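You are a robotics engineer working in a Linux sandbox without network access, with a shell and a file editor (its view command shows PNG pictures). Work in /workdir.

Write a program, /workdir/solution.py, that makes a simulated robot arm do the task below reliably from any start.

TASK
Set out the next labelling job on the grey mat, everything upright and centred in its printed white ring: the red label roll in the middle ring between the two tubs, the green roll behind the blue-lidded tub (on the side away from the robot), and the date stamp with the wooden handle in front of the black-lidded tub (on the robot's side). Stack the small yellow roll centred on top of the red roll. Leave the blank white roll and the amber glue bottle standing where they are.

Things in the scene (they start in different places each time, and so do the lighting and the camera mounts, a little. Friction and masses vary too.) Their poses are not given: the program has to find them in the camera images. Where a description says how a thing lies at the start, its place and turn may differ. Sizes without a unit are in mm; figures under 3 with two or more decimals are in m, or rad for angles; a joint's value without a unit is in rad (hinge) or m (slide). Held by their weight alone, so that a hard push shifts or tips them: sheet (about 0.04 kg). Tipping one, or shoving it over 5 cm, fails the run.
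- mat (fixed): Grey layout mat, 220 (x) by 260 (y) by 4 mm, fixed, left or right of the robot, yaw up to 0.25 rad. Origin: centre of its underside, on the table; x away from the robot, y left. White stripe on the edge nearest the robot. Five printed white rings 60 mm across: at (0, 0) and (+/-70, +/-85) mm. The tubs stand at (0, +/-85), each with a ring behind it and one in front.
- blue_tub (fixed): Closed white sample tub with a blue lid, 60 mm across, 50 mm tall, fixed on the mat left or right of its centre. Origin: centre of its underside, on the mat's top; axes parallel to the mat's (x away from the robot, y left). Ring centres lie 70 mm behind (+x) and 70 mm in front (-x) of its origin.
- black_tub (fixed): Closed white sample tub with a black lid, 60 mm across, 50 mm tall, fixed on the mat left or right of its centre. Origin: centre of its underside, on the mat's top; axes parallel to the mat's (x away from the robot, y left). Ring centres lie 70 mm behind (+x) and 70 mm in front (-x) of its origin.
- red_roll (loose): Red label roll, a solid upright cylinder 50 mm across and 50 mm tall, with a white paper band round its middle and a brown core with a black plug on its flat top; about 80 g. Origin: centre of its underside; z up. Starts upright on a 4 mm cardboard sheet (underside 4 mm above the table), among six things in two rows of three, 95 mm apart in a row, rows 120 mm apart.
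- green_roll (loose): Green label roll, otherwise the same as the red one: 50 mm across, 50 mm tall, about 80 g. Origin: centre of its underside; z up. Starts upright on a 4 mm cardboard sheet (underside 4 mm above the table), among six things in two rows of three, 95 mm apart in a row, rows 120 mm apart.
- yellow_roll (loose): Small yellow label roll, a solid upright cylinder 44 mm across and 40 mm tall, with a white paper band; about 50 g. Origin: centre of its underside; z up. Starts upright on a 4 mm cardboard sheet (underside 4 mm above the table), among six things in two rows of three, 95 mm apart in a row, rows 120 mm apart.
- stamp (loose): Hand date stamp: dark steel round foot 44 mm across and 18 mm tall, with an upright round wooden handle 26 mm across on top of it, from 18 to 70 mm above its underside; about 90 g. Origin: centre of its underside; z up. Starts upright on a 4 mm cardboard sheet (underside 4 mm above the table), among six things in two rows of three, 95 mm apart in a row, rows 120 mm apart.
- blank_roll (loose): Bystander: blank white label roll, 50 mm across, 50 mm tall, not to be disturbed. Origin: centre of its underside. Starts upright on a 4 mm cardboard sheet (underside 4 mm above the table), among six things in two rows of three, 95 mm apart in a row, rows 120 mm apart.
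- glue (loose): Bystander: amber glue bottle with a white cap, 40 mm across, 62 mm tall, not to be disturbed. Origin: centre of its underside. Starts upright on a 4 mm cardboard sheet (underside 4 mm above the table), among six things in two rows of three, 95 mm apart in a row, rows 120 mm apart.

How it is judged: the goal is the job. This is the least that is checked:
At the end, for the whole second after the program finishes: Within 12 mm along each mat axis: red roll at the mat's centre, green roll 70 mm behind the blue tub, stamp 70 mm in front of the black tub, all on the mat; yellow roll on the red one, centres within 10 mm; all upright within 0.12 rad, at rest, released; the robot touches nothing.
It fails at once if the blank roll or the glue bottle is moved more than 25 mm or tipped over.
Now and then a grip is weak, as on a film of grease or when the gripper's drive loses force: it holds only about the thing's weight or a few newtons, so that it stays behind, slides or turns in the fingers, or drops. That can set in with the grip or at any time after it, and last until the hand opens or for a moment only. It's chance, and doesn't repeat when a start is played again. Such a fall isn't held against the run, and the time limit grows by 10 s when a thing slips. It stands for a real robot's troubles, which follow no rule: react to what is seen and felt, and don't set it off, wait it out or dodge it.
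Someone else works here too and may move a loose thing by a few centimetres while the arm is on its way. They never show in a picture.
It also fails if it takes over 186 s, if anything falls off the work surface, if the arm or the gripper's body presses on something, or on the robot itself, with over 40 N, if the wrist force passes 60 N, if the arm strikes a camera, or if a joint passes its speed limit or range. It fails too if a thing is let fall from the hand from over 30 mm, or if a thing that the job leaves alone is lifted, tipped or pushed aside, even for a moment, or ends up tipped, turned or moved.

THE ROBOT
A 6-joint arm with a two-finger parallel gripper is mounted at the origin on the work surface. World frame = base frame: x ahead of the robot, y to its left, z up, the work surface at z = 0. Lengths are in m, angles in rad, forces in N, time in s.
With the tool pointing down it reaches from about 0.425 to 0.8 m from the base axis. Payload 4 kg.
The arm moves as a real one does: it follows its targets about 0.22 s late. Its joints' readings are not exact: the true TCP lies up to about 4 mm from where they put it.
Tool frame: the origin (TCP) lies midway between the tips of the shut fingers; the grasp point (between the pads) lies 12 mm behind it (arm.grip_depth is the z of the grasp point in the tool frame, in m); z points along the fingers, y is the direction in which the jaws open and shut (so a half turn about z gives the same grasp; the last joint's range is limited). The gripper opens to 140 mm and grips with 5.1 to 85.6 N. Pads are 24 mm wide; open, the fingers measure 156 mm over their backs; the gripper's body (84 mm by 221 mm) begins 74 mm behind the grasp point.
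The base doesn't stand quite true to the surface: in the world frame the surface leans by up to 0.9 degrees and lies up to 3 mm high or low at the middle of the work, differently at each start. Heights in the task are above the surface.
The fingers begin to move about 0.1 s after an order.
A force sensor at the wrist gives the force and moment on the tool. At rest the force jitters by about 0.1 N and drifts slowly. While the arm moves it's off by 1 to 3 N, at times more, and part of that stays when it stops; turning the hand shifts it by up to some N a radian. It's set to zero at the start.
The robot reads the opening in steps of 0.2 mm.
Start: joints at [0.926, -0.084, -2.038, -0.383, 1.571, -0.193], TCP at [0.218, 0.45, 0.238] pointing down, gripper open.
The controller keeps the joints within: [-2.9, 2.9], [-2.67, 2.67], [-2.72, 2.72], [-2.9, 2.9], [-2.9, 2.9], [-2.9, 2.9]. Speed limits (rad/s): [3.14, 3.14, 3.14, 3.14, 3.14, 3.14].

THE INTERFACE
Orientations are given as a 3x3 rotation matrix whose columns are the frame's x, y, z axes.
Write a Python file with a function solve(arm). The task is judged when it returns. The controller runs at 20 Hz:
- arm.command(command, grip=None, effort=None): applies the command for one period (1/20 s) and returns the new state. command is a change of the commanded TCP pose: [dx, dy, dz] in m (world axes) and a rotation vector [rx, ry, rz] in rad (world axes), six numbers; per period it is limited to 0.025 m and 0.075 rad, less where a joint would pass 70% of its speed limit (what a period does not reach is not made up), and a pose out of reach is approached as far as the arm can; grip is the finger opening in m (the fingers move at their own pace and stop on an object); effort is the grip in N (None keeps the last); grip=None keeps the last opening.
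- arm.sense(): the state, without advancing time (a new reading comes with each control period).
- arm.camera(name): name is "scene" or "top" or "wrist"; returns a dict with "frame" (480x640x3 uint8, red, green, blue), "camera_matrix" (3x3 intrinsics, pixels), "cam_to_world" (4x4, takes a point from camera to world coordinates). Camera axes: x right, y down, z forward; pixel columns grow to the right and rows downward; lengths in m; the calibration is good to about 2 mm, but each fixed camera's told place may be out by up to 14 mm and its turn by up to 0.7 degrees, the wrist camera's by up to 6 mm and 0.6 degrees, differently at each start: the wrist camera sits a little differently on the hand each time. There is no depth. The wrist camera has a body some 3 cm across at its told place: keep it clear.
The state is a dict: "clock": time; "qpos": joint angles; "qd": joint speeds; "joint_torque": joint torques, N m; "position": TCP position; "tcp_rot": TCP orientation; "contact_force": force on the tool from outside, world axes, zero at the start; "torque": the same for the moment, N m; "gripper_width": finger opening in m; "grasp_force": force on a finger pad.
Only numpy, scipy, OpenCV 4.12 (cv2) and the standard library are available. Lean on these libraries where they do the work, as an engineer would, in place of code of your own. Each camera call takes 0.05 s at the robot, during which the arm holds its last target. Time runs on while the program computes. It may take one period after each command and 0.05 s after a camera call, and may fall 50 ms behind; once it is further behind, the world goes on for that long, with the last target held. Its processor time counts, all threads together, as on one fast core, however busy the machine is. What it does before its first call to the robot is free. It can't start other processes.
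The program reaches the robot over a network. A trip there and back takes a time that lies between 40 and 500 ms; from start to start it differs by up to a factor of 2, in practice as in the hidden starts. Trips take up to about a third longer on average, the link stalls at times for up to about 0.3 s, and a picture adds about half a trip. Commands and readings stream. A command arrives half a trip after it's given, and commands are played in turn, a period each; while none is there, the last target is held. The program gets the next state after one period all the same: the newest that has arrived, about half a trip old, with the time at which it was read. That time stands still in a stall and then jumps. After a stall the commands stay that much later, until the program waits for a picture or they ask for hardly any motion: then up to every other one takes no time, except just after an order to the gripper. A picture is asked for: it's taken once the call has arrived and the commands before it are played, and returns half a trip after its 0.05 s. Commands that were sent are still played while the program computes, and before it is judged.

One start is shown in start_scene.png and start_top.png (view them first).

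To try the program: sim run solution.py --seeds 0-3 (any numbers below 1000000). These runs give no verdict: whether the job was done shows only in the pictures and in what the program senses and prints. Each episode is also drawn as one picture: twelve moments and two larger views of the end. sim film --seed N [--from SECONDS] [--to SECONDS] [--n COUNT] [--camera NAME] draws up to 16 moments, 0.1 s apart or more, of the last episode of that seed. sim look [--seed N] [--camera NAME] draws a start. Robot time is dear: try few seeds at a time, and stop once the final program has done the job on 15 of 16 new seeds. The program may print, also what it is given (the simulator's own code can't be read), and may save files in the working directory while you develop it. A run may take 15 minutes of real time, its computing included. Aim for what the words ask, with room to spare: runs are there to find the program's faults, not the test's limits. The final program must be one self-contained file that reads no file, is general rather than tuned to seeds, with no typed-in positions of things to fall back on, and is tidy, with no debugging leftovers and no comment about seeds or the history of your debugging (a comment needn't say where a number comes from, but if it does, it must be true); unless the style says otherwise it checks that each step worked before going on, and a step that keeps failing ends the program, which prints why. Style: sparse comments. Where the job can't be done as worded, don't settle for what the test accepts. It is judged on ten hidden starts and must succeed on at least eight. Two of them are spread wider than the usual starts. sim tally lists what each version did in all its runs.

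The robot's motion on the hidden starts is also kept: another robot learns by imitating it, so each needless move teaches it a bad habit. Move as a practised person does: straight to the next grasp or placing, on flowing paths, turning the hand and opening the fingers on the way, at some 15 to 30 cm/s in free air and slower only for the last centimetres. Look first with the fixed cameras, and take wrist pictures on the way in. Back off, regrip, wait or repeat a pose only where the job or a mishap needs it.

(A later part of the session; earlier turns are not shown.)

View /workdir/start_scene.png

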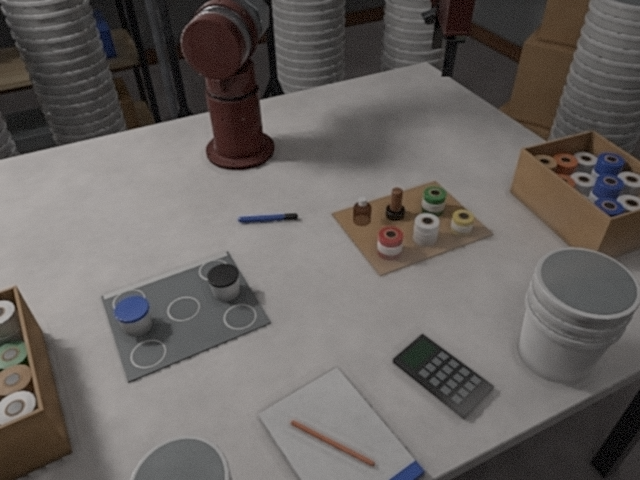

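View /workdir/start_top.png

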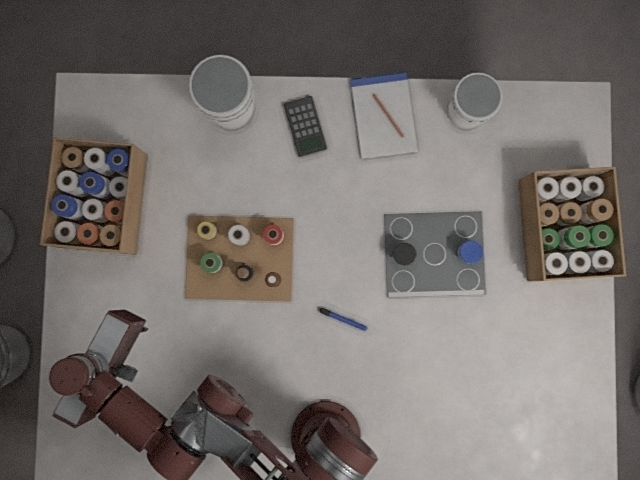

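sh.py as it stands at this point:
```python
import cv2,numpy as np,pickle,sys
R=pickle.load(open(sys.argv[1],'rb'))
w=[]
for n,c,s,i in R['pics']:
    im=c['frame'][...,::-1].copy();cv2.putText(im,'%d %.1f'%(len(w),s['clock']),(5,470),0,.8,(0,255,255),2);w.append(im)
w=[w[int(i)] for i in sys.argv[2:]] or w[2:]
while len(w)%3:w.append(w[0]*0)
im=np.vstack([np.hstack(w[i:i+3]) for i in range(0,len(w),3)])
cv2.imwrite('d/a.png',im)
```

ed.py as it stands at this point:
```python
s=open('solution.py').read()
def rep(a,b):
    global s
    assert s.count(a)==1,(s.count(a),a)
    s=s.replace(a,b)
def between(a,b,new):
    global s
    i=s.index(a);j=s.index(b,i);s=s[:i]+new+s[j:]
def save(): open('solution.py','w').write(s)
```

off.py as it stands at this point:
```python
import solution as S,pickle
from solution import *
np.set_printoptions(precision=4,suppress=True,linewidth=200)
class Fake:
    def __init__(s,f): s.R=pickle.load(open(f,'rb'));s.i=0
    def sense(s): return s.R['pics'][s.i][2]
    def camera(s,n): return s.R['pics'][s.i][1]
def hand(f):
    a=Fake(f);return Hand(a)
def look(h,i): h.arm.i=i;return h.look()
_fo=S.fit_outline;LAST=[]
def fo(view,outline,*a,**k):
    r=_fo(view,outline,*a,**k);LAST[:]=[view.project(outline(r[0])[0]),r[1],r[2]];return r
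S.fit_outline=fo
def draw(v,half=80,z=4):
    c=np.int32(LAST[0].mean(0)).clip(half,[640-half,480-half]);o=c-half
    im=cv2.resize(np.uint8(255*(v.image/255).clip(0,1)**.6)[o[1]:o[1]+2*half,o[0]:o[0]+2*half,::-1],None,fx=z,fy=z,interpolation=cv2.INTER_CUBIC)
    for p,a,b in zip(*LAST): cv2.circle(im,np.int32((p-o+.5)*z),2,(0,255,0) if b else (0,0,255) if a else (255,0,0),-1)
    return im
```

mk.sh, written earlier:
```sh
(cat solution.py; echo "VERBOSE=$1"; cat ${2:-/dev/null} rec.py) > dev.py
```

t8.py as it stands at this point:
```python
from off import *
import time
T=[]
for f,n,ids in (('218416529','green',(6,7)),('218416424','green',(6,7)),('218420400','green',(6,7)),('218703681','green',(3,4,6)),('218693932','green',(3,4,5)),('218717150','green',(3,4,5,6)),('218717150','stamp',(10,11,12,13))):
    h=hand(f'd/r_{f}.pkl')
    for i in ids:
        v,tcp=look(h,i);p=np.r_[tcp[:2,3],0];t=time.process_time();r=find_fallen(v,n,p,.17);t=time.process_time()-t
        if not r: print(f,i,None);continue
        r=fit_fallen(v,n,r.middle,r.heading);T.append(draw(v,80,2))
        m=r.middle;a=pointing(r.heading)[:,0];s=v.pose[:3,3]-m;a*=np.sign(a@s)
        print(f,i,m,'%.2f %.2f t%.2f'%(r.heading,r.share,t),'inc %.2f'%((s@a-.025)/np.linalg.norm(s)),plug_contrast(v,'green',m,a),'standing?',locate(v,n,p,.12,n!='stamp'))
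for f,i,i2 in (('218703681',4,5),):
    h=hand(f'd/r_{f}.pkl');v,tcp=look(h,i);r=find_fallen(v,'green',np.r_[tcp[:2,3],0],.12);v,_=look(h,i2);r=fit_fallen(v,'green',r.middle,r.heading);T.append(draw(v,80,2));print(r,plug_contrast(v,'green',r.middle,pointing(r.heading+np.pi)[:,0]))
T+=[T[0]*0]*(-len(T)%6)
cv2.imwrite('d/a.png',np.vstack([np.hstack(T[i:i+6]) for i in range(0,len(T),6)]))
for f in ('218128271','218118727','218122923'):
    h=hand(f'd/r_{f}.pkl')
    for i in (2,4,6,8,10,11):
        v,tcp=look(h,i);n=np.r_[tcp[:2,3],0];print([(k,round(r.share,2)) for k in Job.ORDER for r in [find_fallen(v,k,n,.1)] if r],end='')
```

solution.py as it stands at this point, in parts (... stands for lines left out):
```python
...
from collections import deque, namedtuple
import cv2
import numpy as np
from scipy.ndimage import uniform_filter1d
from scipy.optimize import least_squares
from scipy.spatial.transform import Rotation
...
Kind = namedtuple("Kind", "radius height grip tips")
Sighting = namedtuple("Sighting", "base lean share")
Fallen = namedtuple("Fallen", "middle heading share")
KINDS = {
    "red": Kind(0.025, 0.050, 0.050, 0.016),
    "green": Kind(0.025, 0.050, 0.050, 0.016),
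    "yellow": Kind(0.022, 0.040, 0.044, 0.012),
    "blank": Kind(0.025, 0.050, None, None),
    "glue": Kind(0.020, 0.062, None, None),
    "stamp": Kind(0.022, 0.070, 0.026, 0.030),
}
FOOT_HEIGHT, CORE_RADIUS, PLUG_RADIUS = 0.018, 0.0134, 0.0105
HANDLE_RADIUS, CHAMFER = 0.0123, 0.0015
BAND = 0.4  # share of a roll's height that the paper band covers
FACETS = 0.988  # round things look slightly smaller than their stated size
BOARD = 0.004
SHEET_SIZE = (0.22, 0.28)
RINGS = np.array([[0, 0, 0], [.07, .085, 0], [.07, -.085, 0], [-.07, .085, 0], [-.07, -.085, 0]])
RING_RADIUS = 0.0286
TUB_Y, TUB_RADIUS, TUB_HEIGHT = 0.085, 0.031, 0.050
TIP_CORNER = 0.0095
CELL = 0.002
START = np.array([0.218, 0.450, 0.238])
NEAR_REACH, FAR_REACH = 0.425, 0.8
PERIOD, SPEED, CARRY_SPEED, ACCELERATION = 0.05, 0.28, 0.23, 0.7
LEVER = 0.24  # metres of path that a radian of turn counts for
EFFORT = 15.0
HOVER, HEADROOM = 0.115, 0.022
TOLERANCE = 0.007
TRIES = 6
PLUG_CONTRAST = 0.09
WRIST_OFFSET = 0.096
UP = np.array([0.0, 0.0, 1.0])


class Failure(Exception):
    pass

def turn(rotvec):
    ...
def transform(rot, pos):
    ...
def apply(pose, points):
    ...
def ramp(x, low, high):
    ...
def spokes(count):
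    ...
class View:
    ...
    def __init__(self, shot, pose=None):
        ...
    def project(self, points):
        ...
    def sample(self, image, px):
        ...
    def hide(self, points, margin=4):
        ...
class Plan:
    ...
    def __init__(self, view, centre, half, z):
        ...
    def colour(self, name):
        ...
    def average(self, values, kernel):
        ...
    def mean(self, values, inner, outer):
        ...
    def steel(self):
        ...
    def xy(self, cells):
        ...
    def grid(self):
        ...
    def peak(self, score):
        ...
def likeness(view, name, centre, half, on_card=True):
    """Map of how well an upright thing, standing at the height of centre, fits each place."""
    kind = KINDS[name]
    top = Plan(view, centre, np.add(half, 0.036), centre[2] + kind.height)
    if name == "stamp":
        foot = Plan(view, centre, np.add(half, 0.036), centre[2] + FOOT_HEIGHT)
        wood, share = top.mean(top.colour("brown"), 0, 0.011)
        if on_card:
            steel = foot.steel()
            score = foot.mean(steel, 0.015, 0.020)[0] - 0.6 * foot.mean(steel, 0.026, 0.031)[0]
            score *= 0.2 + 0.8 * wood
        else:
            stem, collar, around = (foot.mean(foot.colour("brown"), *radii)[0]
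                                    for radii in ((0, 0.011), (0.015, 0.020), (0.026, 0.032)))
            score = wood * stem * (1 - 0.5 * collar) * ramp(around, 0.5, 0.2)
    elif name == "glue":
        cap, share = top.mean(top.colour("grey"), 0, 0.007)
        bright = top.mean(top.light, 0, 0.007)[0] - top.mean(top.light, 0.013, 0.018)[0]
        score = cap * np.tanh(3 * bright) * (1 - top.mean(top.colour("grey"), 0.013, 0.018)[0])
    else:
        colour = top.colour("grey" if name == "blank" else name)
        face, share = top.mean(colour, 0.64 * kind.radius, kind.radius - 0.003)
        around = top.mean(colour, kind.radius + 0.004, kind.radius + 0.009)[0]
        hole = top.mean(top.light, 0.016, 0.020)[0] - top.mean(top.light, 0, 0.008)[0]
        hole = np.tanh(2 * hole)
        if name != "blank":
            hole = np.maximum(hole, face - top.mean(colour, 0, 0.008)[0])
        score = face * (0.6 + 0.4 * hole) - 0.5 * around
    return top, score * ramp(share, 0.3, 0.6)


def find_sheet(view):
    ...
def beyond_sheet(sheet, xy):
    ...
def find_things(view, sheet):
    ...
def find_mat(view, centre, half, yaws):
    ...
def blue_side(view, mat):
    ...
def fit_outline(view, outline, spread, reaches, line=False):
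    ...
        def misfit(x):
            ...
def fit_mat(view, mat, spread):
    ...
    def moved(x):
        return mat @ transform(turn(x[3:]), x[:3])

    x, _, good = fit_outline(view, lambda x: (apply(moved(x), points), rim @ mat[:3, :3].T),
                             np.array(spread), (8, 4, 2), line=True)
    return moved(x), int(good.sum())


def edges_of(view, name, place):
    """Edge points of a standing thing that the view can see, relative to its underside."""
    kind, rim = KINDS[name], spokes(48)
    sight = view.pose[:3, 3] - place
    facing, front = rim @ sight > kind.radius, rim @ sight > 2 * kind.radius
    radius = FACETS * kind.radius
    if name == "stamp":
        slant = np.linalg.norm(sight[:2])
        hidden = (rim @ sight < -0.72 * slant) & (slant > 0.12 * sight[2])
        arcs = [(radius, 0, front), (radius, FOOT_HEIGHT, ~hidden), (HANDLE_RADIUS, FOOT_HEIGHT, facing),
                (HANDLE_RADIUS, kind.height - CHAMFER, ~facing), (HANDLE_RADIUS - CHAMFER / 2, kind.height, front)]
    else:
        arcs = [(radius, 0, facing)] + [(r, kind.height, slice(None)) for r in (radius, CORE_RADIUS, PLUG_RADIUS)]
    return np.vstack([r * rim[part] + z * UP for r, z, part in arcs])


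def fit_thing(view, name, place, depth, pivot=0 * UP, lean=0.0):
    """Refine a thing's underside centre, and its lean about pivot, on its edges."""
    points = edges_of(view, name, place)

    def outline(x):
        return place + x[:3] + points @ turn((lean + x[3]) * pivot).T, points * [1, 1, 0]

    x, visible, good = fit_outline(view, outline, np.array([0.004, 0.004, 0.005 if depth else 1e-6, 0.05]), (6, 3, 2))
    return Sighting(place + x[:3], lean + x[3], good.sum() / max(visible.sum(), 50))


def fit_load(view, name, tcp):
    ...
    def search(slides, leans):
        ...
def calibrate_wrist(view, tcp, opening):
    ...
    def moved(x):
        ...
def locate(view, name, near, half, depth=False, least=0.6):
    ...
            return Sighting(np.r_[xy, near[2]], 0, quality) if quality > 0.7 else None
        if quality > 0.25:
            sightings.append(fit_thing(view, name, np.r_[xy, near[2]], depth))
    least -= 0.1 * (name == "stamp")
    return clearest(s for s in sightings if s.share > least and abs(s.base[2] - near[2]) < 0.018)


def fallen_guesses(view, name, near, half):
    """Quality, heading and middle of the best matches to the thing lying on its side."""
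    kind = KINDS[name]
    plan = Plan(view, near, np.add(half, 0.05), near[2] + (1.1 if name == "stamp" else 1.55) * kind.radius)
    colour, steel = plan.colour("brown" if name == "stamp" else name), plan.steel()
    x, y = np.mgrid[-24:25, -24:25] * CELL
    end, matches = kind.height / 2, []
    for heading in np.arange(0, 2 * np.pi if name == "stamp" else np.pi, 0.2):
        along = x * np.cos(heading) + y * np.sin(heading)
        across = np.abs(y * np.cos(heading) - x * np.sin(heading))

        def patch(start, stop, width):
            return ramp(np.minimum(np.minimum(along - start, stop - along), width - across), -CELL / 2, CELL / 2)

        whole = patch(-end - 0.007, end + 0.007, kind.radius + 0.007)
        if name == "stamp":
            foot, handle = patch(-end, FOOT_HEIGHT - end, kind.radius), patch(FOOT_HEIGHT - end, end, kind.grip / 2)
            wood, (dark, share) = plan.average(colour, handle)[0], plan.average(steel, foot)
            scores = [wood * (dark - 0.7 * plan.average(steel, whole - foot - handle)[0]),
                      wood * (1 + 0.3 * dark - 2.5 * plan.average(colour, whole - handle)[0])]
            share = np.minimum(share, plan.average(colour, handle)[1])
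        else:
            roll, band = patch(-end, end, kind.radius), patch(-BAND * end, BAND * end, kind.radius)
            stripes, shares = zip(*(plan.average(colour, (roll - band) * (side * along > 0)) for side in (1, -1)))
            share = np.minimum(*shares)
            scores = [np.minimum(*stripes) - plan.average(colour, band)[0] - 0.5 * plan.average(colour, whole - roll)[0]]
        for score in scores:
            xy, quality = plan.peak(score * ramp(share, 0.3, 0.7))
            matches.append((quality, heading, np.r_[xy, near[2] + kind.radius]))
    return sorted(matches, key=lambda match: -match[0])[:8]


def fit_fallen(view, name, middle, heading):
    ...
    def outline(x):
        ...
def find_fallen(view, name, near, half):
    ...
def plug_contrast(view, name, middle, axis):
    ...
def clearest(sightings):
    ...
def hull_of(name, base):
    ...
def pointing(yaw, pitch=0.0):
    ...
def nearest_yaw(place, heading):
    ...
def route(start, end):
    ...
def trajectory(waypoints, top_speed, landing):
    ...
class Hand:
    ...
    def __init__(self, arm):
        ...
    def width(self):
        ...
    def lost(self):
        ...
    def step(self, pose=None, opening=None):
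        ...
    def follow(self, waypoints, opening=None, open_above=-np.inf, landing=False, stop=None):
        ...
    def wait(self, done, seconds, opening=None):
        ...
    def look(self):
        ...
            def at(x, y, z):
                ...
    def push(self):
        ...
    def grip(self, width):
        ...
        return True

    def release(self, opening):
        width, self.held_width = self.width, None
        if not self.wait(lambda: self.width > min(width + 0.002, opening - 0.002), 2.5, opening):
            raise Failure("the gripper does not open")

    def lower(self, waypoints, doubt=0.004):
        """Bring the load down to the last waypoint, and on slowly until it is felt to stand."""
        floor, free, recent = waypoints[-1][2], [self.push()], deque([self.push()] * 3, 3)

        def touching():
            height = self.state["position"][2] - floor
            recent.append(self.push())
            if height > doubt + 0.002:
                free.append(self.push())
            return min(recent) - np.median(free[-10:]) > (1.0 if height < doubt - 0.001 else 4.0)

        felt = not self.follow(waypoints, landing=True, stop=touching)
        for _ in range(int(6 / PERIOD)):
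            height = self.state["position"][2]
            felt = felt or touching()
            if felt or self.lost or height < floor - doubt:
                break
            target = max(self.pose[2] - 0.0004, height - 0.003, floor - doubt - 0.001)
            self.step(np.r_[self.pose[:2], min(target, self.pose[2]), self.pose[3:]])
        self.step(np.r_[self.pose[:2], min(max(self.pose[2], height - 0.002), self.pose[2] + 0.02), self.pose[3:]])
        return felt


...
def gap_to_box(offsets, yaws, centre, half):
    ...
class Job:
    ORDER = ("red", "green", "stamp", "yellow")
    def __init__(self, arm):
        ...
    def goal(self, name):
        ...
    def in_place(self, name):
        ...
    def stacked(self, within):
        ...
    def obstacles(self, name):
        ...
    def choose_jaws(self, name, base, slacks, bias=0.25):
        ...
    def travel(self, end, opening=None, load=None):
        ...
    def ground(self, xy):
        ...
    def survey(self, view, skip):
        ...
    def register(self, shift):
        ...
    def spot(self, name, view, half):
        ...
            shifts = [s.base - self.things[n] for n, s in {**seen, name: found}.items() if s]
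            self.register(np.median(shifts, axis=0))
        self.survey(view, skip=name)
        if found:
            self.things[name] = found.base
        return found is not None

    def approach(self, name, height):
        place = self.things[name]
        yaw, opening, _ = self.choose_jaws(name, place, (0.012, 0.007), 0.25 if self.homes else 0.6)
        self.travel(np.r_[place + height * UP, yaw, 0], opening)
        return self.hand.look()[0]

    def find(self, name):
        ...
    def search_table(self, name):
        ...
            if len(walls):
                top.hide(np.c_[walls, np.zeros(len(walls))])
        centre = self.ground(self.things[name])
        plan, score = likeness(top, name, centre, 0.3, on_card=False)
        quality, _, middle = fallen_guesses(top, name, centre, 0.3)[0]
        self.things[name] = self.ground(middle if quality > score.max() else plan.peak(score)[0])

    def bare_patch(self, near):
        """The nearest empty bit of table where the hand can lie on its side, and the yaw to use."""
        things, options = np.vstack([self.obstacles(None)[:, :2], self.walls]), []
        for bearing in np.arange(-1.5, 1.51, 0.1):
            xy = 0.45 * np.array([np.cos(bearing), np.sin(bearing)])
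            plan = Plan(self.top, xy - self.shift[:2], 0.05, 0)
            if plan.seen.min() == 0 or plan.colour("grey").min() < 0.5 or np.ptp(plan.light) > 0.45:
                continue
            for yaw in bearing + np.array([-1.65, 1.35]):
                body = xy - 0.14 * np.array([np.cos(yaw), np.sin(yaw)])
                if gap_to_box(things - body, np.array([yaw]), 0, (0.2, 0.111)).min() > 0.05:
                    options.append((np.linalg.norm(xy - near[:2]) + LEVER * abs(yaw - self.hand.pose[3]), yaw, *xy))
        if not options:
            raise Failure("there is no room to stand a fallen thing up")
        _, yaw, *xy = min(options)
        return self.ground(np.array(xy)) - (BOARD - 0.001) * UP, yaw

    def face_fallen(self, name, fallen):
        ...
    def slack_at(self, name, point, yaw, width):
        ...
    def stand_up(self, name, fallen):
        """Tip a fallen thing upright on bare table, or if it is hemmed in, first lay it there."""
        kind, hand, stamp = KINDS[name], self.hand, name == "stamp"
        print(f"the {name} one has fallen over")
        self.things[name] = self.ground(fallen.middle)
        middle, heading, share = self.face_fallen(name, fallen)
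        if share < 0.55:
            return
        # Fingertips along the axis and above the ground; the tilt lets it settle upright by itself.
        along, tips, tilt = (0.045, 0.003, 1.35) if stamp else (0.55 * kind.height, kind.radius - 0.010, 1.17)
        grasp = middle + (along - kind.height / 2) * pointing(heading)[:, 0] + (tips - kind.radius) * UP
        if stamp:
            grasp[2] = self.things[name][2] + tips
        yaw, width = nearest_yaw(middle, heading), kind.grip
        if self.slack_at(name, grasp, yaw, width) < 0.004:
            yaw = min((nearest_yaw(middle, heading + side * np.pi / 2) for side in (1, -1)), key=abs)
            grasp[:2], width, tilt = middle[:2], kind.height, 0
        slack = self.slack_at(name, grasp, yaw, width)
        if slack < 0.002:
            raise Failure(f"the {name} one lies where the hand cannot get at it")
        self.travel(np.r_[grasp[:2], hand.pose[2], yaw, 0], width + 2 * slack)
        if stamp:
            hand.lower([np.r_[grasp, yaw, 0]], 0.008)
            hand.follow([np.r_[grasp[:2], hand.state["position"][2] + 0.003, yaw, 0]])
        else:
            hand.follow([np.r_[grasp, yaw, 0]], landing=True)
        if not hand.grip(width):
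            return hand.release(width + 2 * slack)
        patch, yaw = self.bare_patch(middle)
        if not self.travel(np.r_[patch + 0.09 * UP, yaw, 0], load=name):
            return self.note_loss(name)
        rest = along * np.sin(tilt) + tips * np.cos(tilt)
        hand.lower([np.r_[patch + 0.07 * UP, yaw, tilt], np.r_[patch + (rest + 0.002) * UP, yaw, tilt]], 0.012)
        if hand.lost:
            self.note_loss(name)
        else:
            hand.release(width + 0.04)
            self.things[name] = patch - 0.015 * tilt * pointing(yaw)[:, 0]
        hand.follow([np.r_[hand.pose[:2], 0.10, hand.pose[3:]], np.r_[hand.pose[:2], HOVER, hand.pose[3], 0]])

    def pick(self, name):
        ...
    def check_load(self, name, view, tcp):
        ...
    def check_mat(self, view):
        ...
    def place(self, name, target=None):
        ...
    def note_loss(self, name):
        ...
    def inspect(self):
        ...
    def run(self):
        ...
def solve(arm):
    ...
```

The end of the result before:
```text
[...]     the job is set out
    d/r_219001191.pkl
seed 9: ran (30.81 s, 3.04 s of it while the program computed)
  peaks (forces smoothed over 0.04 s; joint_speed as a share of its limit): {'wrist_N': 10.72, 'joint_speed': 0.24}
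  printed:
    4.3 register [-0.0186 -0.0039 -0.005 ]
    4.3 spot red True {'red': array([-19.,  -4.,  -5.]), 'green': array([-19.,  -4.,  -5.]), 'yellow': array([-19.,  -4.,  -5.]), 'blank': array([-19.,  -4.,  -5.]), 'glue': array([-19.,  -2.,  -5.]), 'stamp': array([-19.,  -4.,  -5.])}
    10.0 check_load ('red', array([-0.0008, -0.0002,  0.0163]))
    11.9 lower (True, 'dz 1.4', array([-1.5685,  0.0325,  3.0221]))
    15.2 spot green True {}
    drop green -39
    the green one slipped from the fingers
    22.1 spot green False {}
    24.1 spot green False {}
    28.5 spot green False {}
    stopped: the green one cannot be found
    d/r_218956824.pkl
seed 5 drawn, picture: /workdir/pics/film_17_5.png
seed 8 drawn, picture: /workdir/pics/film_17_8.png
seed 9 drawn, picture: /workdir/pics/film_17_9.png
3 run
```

```bash
cd /workdir; python3 sh.py d/r_218954744.pkl 5 6 7; cp d/a.png d/x0.png;python3 sh.py d/r_218956824.pkl 5 6 7; cp d/a.png d/x1.png;python3 sh.py d/r_219001191.pkl 13 14 16; cp d/a.png d/x2.png; python3 -c "
import cv2,numpy as np;cv2.imwrite('d/a.png',np.vstack([cv2.imread(f'd/x{k}.png') for k in '012']))"; sim film --seed 9 --from 19.5 --to 21.5 --n 16 --camera wrist
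```

View /workdir/d/a.png

View /workdir/pics/part_2_9.png

```text
picture: /workdir/pics/part_2_9.png
```

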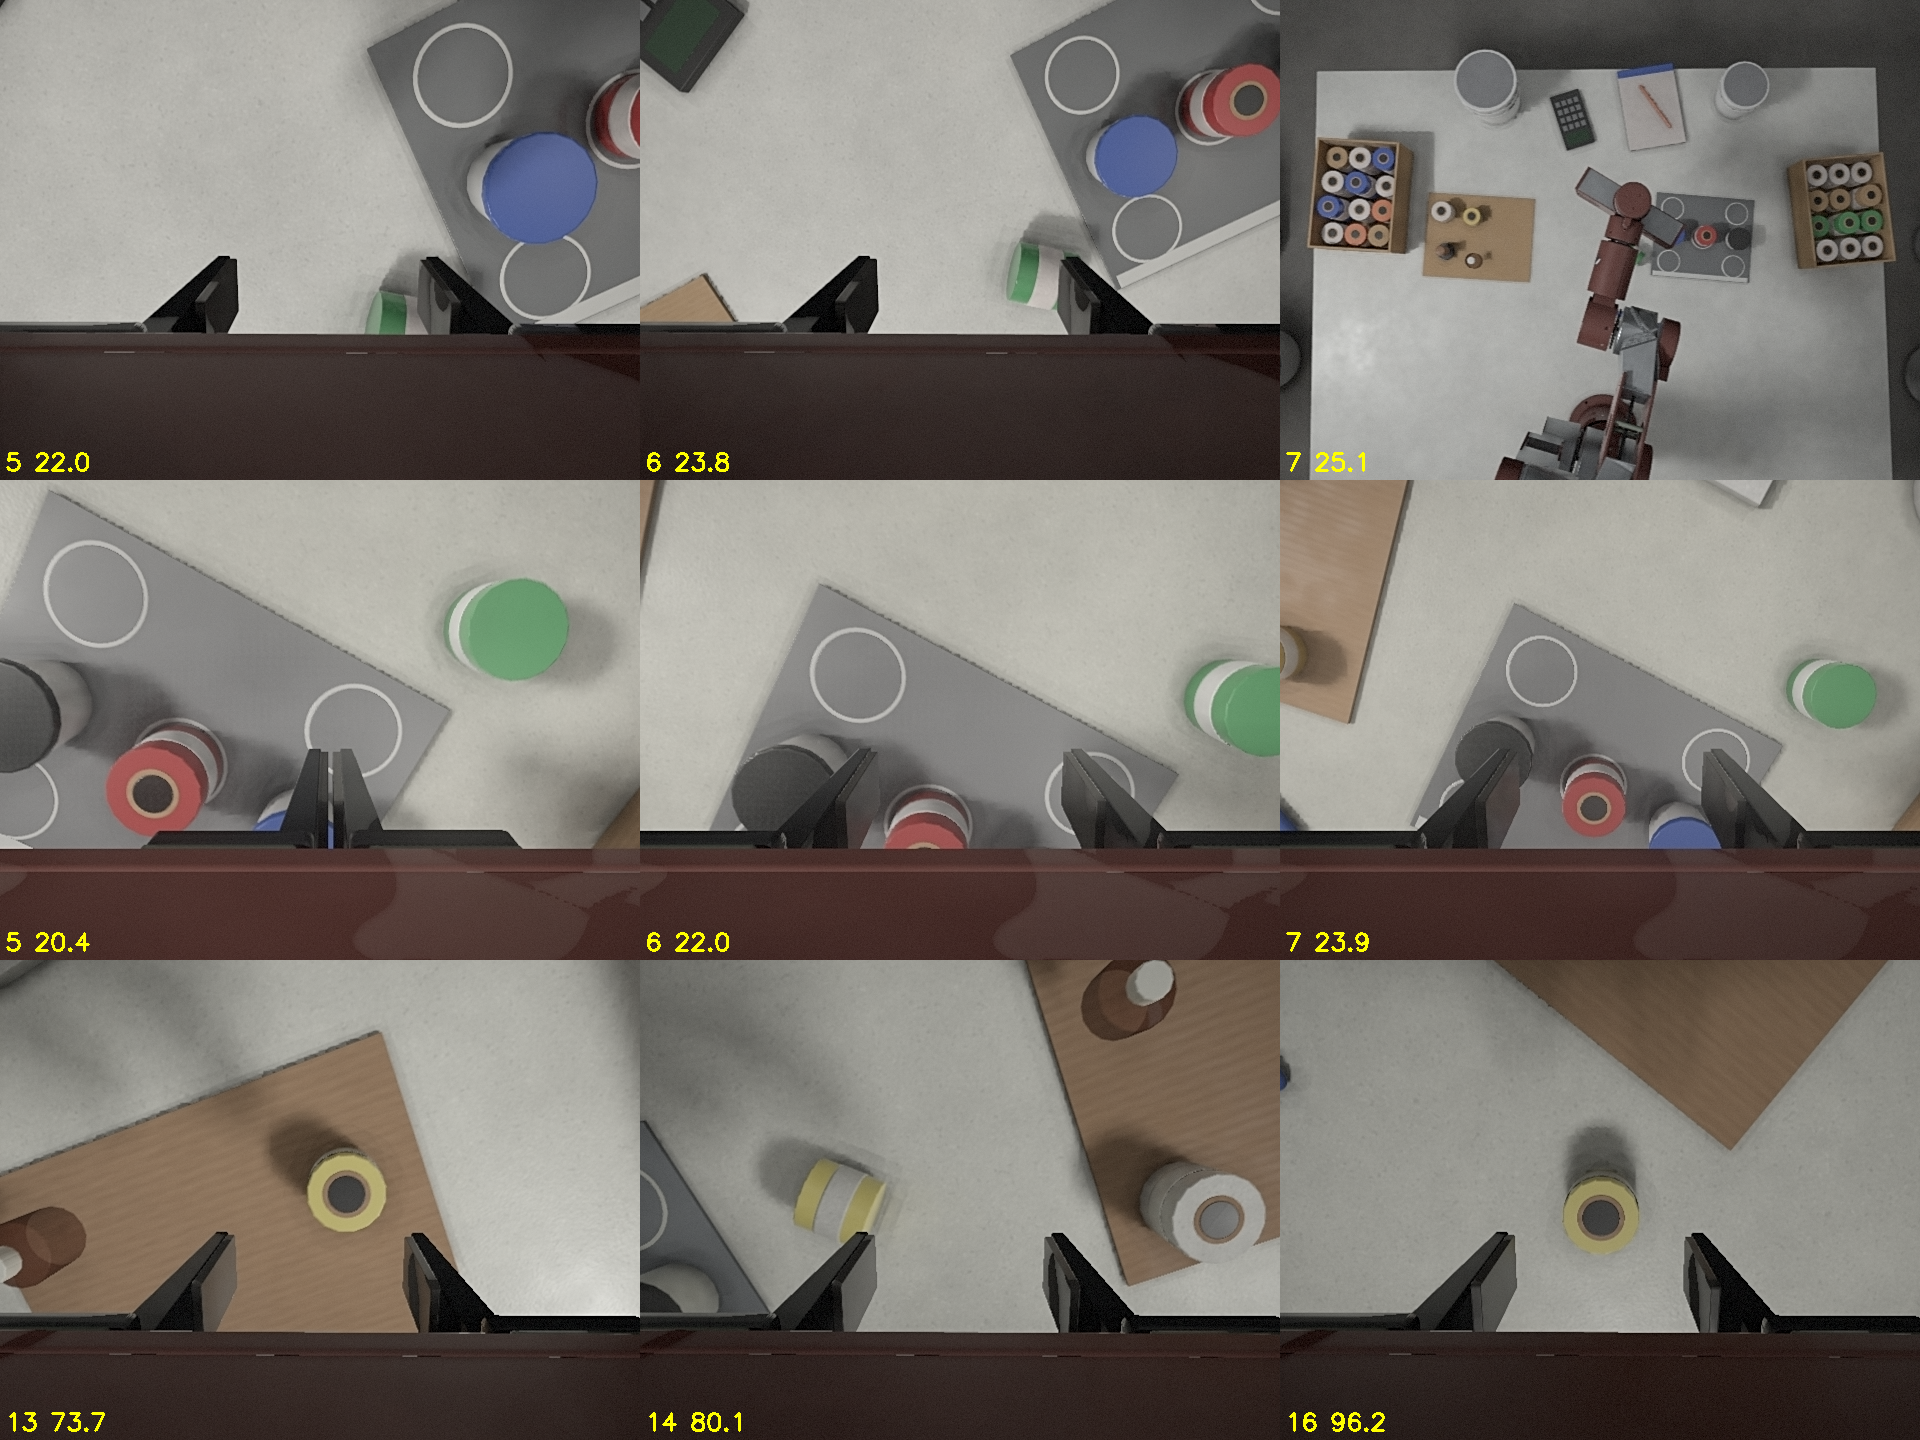

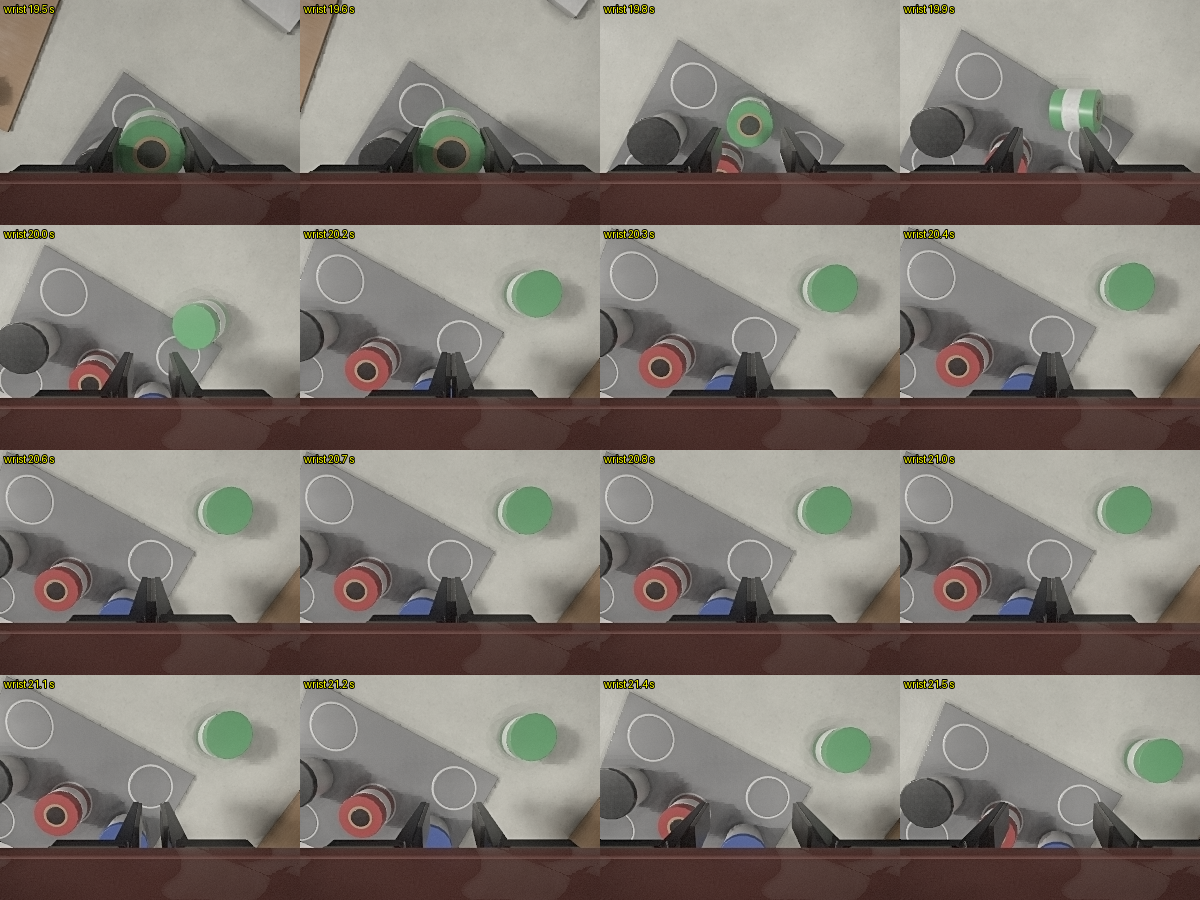

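```bash
cd /workdir; python3 - <<'E'
from ed import *
rep('def edges_of(view, name, place):','def edges_of(view, name, place, inverted=False):')
between('        arcs = [(radius, 0, facing)] + [','    return np.vstack([r * rim[part]','''        rims = [radius] if inverted else [radius, CORE_RADIUS, PLUG_RADIUS]
        arcs = [(radius, 0, facing)] + [(r, kind.height, slice(None)) for r in rims]
''')
rep('pivot=0 * UP, lean=0.0):','pivot=0 * UP, lean=0.0, inverted=False):')
rep('points = edges_of(view, name, place)\n','points = edges_of(view, name, place, inverted)\n')
rep('''def fallen_guesses(''','''def find_inverted(view, name, near, half):
    """A roll that stands on its top, showing its plain underside."""
    radius = KINDS[name].radius
    plan = Plan(view, near, half + 0.036, near[2] + KINDS[name].height)
    colour = plan.colour(name)
    face, share = plan.mean(colour, 0, radius - 0.002)
    xy, quality = plan.peak((face - 0.4 * plan.mean(colour, radius + 0.002, radius + 0.007)[0]) * ramp(share, 0.6, 0.9))
    if quality > 0.75:
        found = fit_thing(view, name, np.r_[xy, near[2]], False, inverted=True)
        return found if found.share > 0.5 else None


def glimpse(view, name, near, half):
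    """The nearest patch of a roll's colour."""
    plan = Plan(view, near, half, near[2] + KINDS[name].radius)
    colour, share = plan.mean(plan.colour(name), 0, 0.006)
    xy, quality = plan.peak((colour * share > 0.7) * (1 - np.linalg.norm(plan.grid() - near[:2], axis=-1)))
    return xy if quality > 0 else None


def fallen_guesses(''')
rep('''        cap, share = top.mean(top.colour("grey"), 0, 0.007)
''','''        cap, share = top.mean(top.colour("grey"), 0, 0.007)[0], top.mean(top.seen, 0, 0.014)[1] ** 4
''')
between('    def approach(','    def bare_patch','''    def approach(self, name, height, back=0.0):
        """Go over the thing's last known place and take a picture."""
        place = self.things[name]
        yaw, opening, _ = self.choose_jaws(name, place, (0.012, 0.007), 0.25 if self.homes else 0.6)
        self.travel(np.r_[place + height * UP - back * pointing(yaw)[:, 0], yaw, 0], opening)
        return self.hide_boxes(self.hand.look()[0])

    def hide_boxes(self, view):
        for walls in (self.walls[self.walls[:, 1] > 0], self.walls[self.walls[:, 1] < 0]):
            if len(walls) and self.shift is not None:
                view.hide(np.c_[walls, np.zeros(len(walls))], margin=1)
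        return view

    def find(self, name):
        """Hover over the thing. Returns False if it had fallen over and has been handled instead."""
        for attempt in range(4):
            height, back = (HOVER, 0) if attempt == 0 else (2 * HOVER, 0.06)
            view, half = self.approach(name, height, back), 0.9 * height
            if self.spot(name, view, half):
                if attempt == 0 or self.spot(name, self.approach(name, HOVER), 0.06):
                    return True
                continue
            near, half = self.ground(self.things[name]), half + 0.04
            inverted = name != "stamp" and find_inverted(view, name, near, half)
            if inverted:
                self.lay_down(name, inverted.base)
                return False
            fallen = find_fallen(view, name, near, half)
            if fallen:
                self.stand_up(name, fallen)
                return False
            xy = None if name == "stamp" or attempt == 2 else glimpse(view, name, near, half)
            if xy is not None:
                self.things[name] = self.ground(xy)
            elif attempt in (1, 2):
                self.things[name] = self.search_table(name, near)
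        raise Failure(f"the {name} one cannot be found")

    def search_table(self, name, near):
        """The likeliest place for a lost thing in a new top picture."""
        top = View(self.arm.camera("top"))
        if self.shift is not None:
            top.pose = transform(np.eye(3), self.shift) @ top.pose
        plan, score = likeness(self.hide_boxes(top), name, near, 0.3)
        quality, _, middle = fallen_guesses(top, name, near, 0.3)[0]
        return self.ground(middle if quality > score.max() else plan.peak(score)[0])

''')
rep('''        if not hand.grip(width):
            return hand.release(width + 2 * slack)
        patch, yaw = self.bare_patch(middle)
        if not self.travel''','''        if hand.grip(width):
            self.tip(name, tilt, along * np.sin(tilt) + tips * np.cos(tilt))
        else:
            hand.release(width + 2 * slack)

    def lay_down(self, name, base):
        """Put an upside-down roll on its side, from where it can be stood up."""
        print(f"the {name} one stands upside down")
        self.things[name] = base
        inverted = find_inverted(self.approach(name, HOVER), name, base, 0.03)
        if inverted:
            self.things[name] = inverted.base
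            if self.pick(name):
                self.tip(name, ROLL_TILT, KINDS[name].radius * np.sin(ROLL_TILT) + KINDS[name].tips * np.cos(ROLL_TILT))

    def tip(self, name, tilt, rest):
        """Set the load on bare table with the hand tilted and its fingertips rest above the table."""
        hand = self.hand
        patch, yaw = self.bare_patch(hand.pose)
        if not self.travel''')
rep('''        rest = along * np.sin(tilt) + tips * np.cos(tilt)
''','')
rep('hand.release(width + 0.04)','hand.release(hand.width + 0.04)')
rep('(0.045, 0.003, 1.35) if stamp else (0.55 * kind.height, kind.radius - 0.010, 1.17)','(0.045, 0.003, STAMP_TILT) if stamp else (0.55 * kind.height, kind.radius - 0.010, ROLL_TILT)')
rep('PLUG_CONTRAST = 0.09','PLUG_CONTRAST = 0.09\nROLL_TILT, STAMP_TILT = 1.17, 1.35')
rep('doubt=0.004):','doubt=0.004, feel=1.0):')
rep('(1.0 if height < doubt - 0.001 else 4.0)','(feel if height < doubt - 0.001 else 4.0)')
rep('yaw, tilt]], 0.012)','yaw, tilt]], 0.012, 2.0)')
rep('yaw, 0]], 0.008)','yaw, 0]], 0.008, 2.0)')
save()
E
cat > t10.py <<'E'
from off import *
for f,ids in (('218956824',(4,5,6,7)),('218954744',(4,5,6)),('218416424',(5,6,7)),('218703681',(3,4,5,6))):
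    h=hand(f'd/r_{f}.pkl')
    for i in ids:
        v,tcp=look(h,i);p=np.r_[tcp[:2,3],0];print(f,i,find_inverted(v,'green',p,.2),glimpse(v,'green',p,.2))
E
python3 t10.py
cat > inv.py <<'E'
_pl=Job.place;DONE=[]
def _place(s,name,*a):
    if name=='red' and not DONE:
        DONE.append(1);k=KINDS[name];s.tip(name,ROLL_TILT,k.radius*np.sin(ROLL_TILT)+k.tips*np.cos(ROLL_TILT))
        global plug_contrast
        pc=plug_contrast
        def once(*a):
            global plug_contrast
            plug_contrast=pc;c=pc(*a);return .2-c
        plug_contrast=once;return
    return _pl(s,name,*a)
Job.place=_place
E
sh mk.sh 0 inv.py; sim run dev.py --seeds 12
```

```text
218956824 4 None [0.5496 0.0324]
218956824 5 Sighting(base=array([ 0.6574, -0.3557, -0.    ]), lean=np.float64(0.0), share=np.float64(0.8059701492537313)) [ 0.6391 -0.3508]
218956824 6 None [ 0.6518 -0.3451]
218956824 7 Sighting(base=array([ 0.6626, -0.3582, -0.    ]), lean=np.float64(0.0), share=np.float64(0.8285714285714286)) [ 0.6495 -0.3463]
218954744 4 None [0.4281 0.2277]
218954744 5 None [ 0.479  -0.0758]
218954744 6 None [ 0.4759 -0.0763]
218416424 5 None [ 0.5095 -0.2084]
218416424 6 None [ 0.5557 -0.1557]
218416424 7 None [ 0.5524 -0.1528]
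218703681 3 None [0.479  0.0275]
218703681 4 None [0.4879 0.0365]
218703681 5 None [0.4829 0.0283]
218703681 6 None [0.4746 0.0403]
seed 12: ran (120.0 s, 1.94 s of it while the program computed)
  peaks (forces smoothed over 0.04 s; joint_speed as a share of its limit): {'wrist_N': 12.66, 'joint_speed': 0.31}
  printed:
    3.9 register [-0.0083 -0.0109 -0.0047]
    4.0 spot red True {'red': array([ -8., -11.,  -5.]), 'green': array([-10.,  -7.,  -5.]), 'yellow': array([ -7., -11.,  -5.]), 'blank': array([ -8., -11.,  -5.]), 'glue': array([ -8., -11.,  -5.]), 'stamp': array([ -8., -11.,  -5.])}
    5.9 bare_patch (array([ 0.2797,  0.3525, -0.0047]), np.float64(-0.7499999999999978))
    14.9 lower (True, 'dz -6.8', array([-2.0115, -0.7487,  6.5061]))
    19.4 spot red False {}
    19.6 find_fallen Fallen(middle=array([0.2671, 0.3613, 0.0208]), heading=np.float64(2.389741762655447), share=np.float64(0.9411764705882353))
    the red one has fallen over
    21.1 plug_contrast 0.011173248
    23.5 bare_patch (array([ 0.1631,  0.4194, -0.0047]), np.float64(-0.4499999999999975))
    31.7 lower (True, 'dz -8.4', array([-1.3035, -1.1539,  5.2593]))
    36.3 spot red False {}
    the red one stands upside down
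    38.9 bare_patch (array([ 0.0318, -0.4489, -0.0047]), np.float64(-0.1499999999999999))
    48.7 lower (True, 'dz 2.5', array([-0.467 ,  1.8456,  8.529 ]))
    53.2 spot red False {}
    53.5 find_fallen Fallen(middle=array([ 0.024 , -0.447 ,  0.0251]), heading=np.float64(-0.1680566798572436), share=np.float64(0.9803921568627451))
    the red one has fallen over
    54.8 plug_contrast 0.30810833
    57.2 bare_patch (array([ 0.1631,  0.4194, -0.0047]), np.float64(-0.4499999999999975))
    68.8 lower (True, 'dz -4.6', array([-0.7341, -0.6659,  1.8919]))
    73.4 spot red True {}
    80.1 check_load ('red', array([0.0005, 0.0001, 0.0158]))
    81.8 lower (True, 'dz 1.8', array([-1.6816,  0.6809,  4.0093]))
    85.8 spot green True {}
    91.5 check_load ('green', array([0.0012, 0.0005, 0.0128]))
    93.7 lower (True, 'dz 0.9', array([-0.7347,  0.5664,  1.4596]))
    97.1 spot stamp True {}
    102.7 check_load ('stamp', array([-0.0003,  0.    ,  0.0319]))
    105.1 lower (True, 'dz -0.7', array([-1.4886,  0.746 ,  4.208 ]))
    109.0 spot yellow True {}
    114.3 check_load ('yellow', array([0.0006, 0.0002, 0.0105]))
    116.1 lower (True, 'dz 2.0', array([-1.3286,  0.6828,  3.5942]))
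    118.5 inspect ([], {'red': array([ 1.3, -0.4,  0. ]), 'green': array([ 2.6, -0.1,  0. ]), 'stamp': array([ 2.1, -1.2,  0. ]), 'yellow': array([ 3.3, -0.9,  0. ])})
    the job is set out
    d/r_219151657.pkl
seed 12 drawn, picture: /workdir/pics/film_18_12.png
1 run
```

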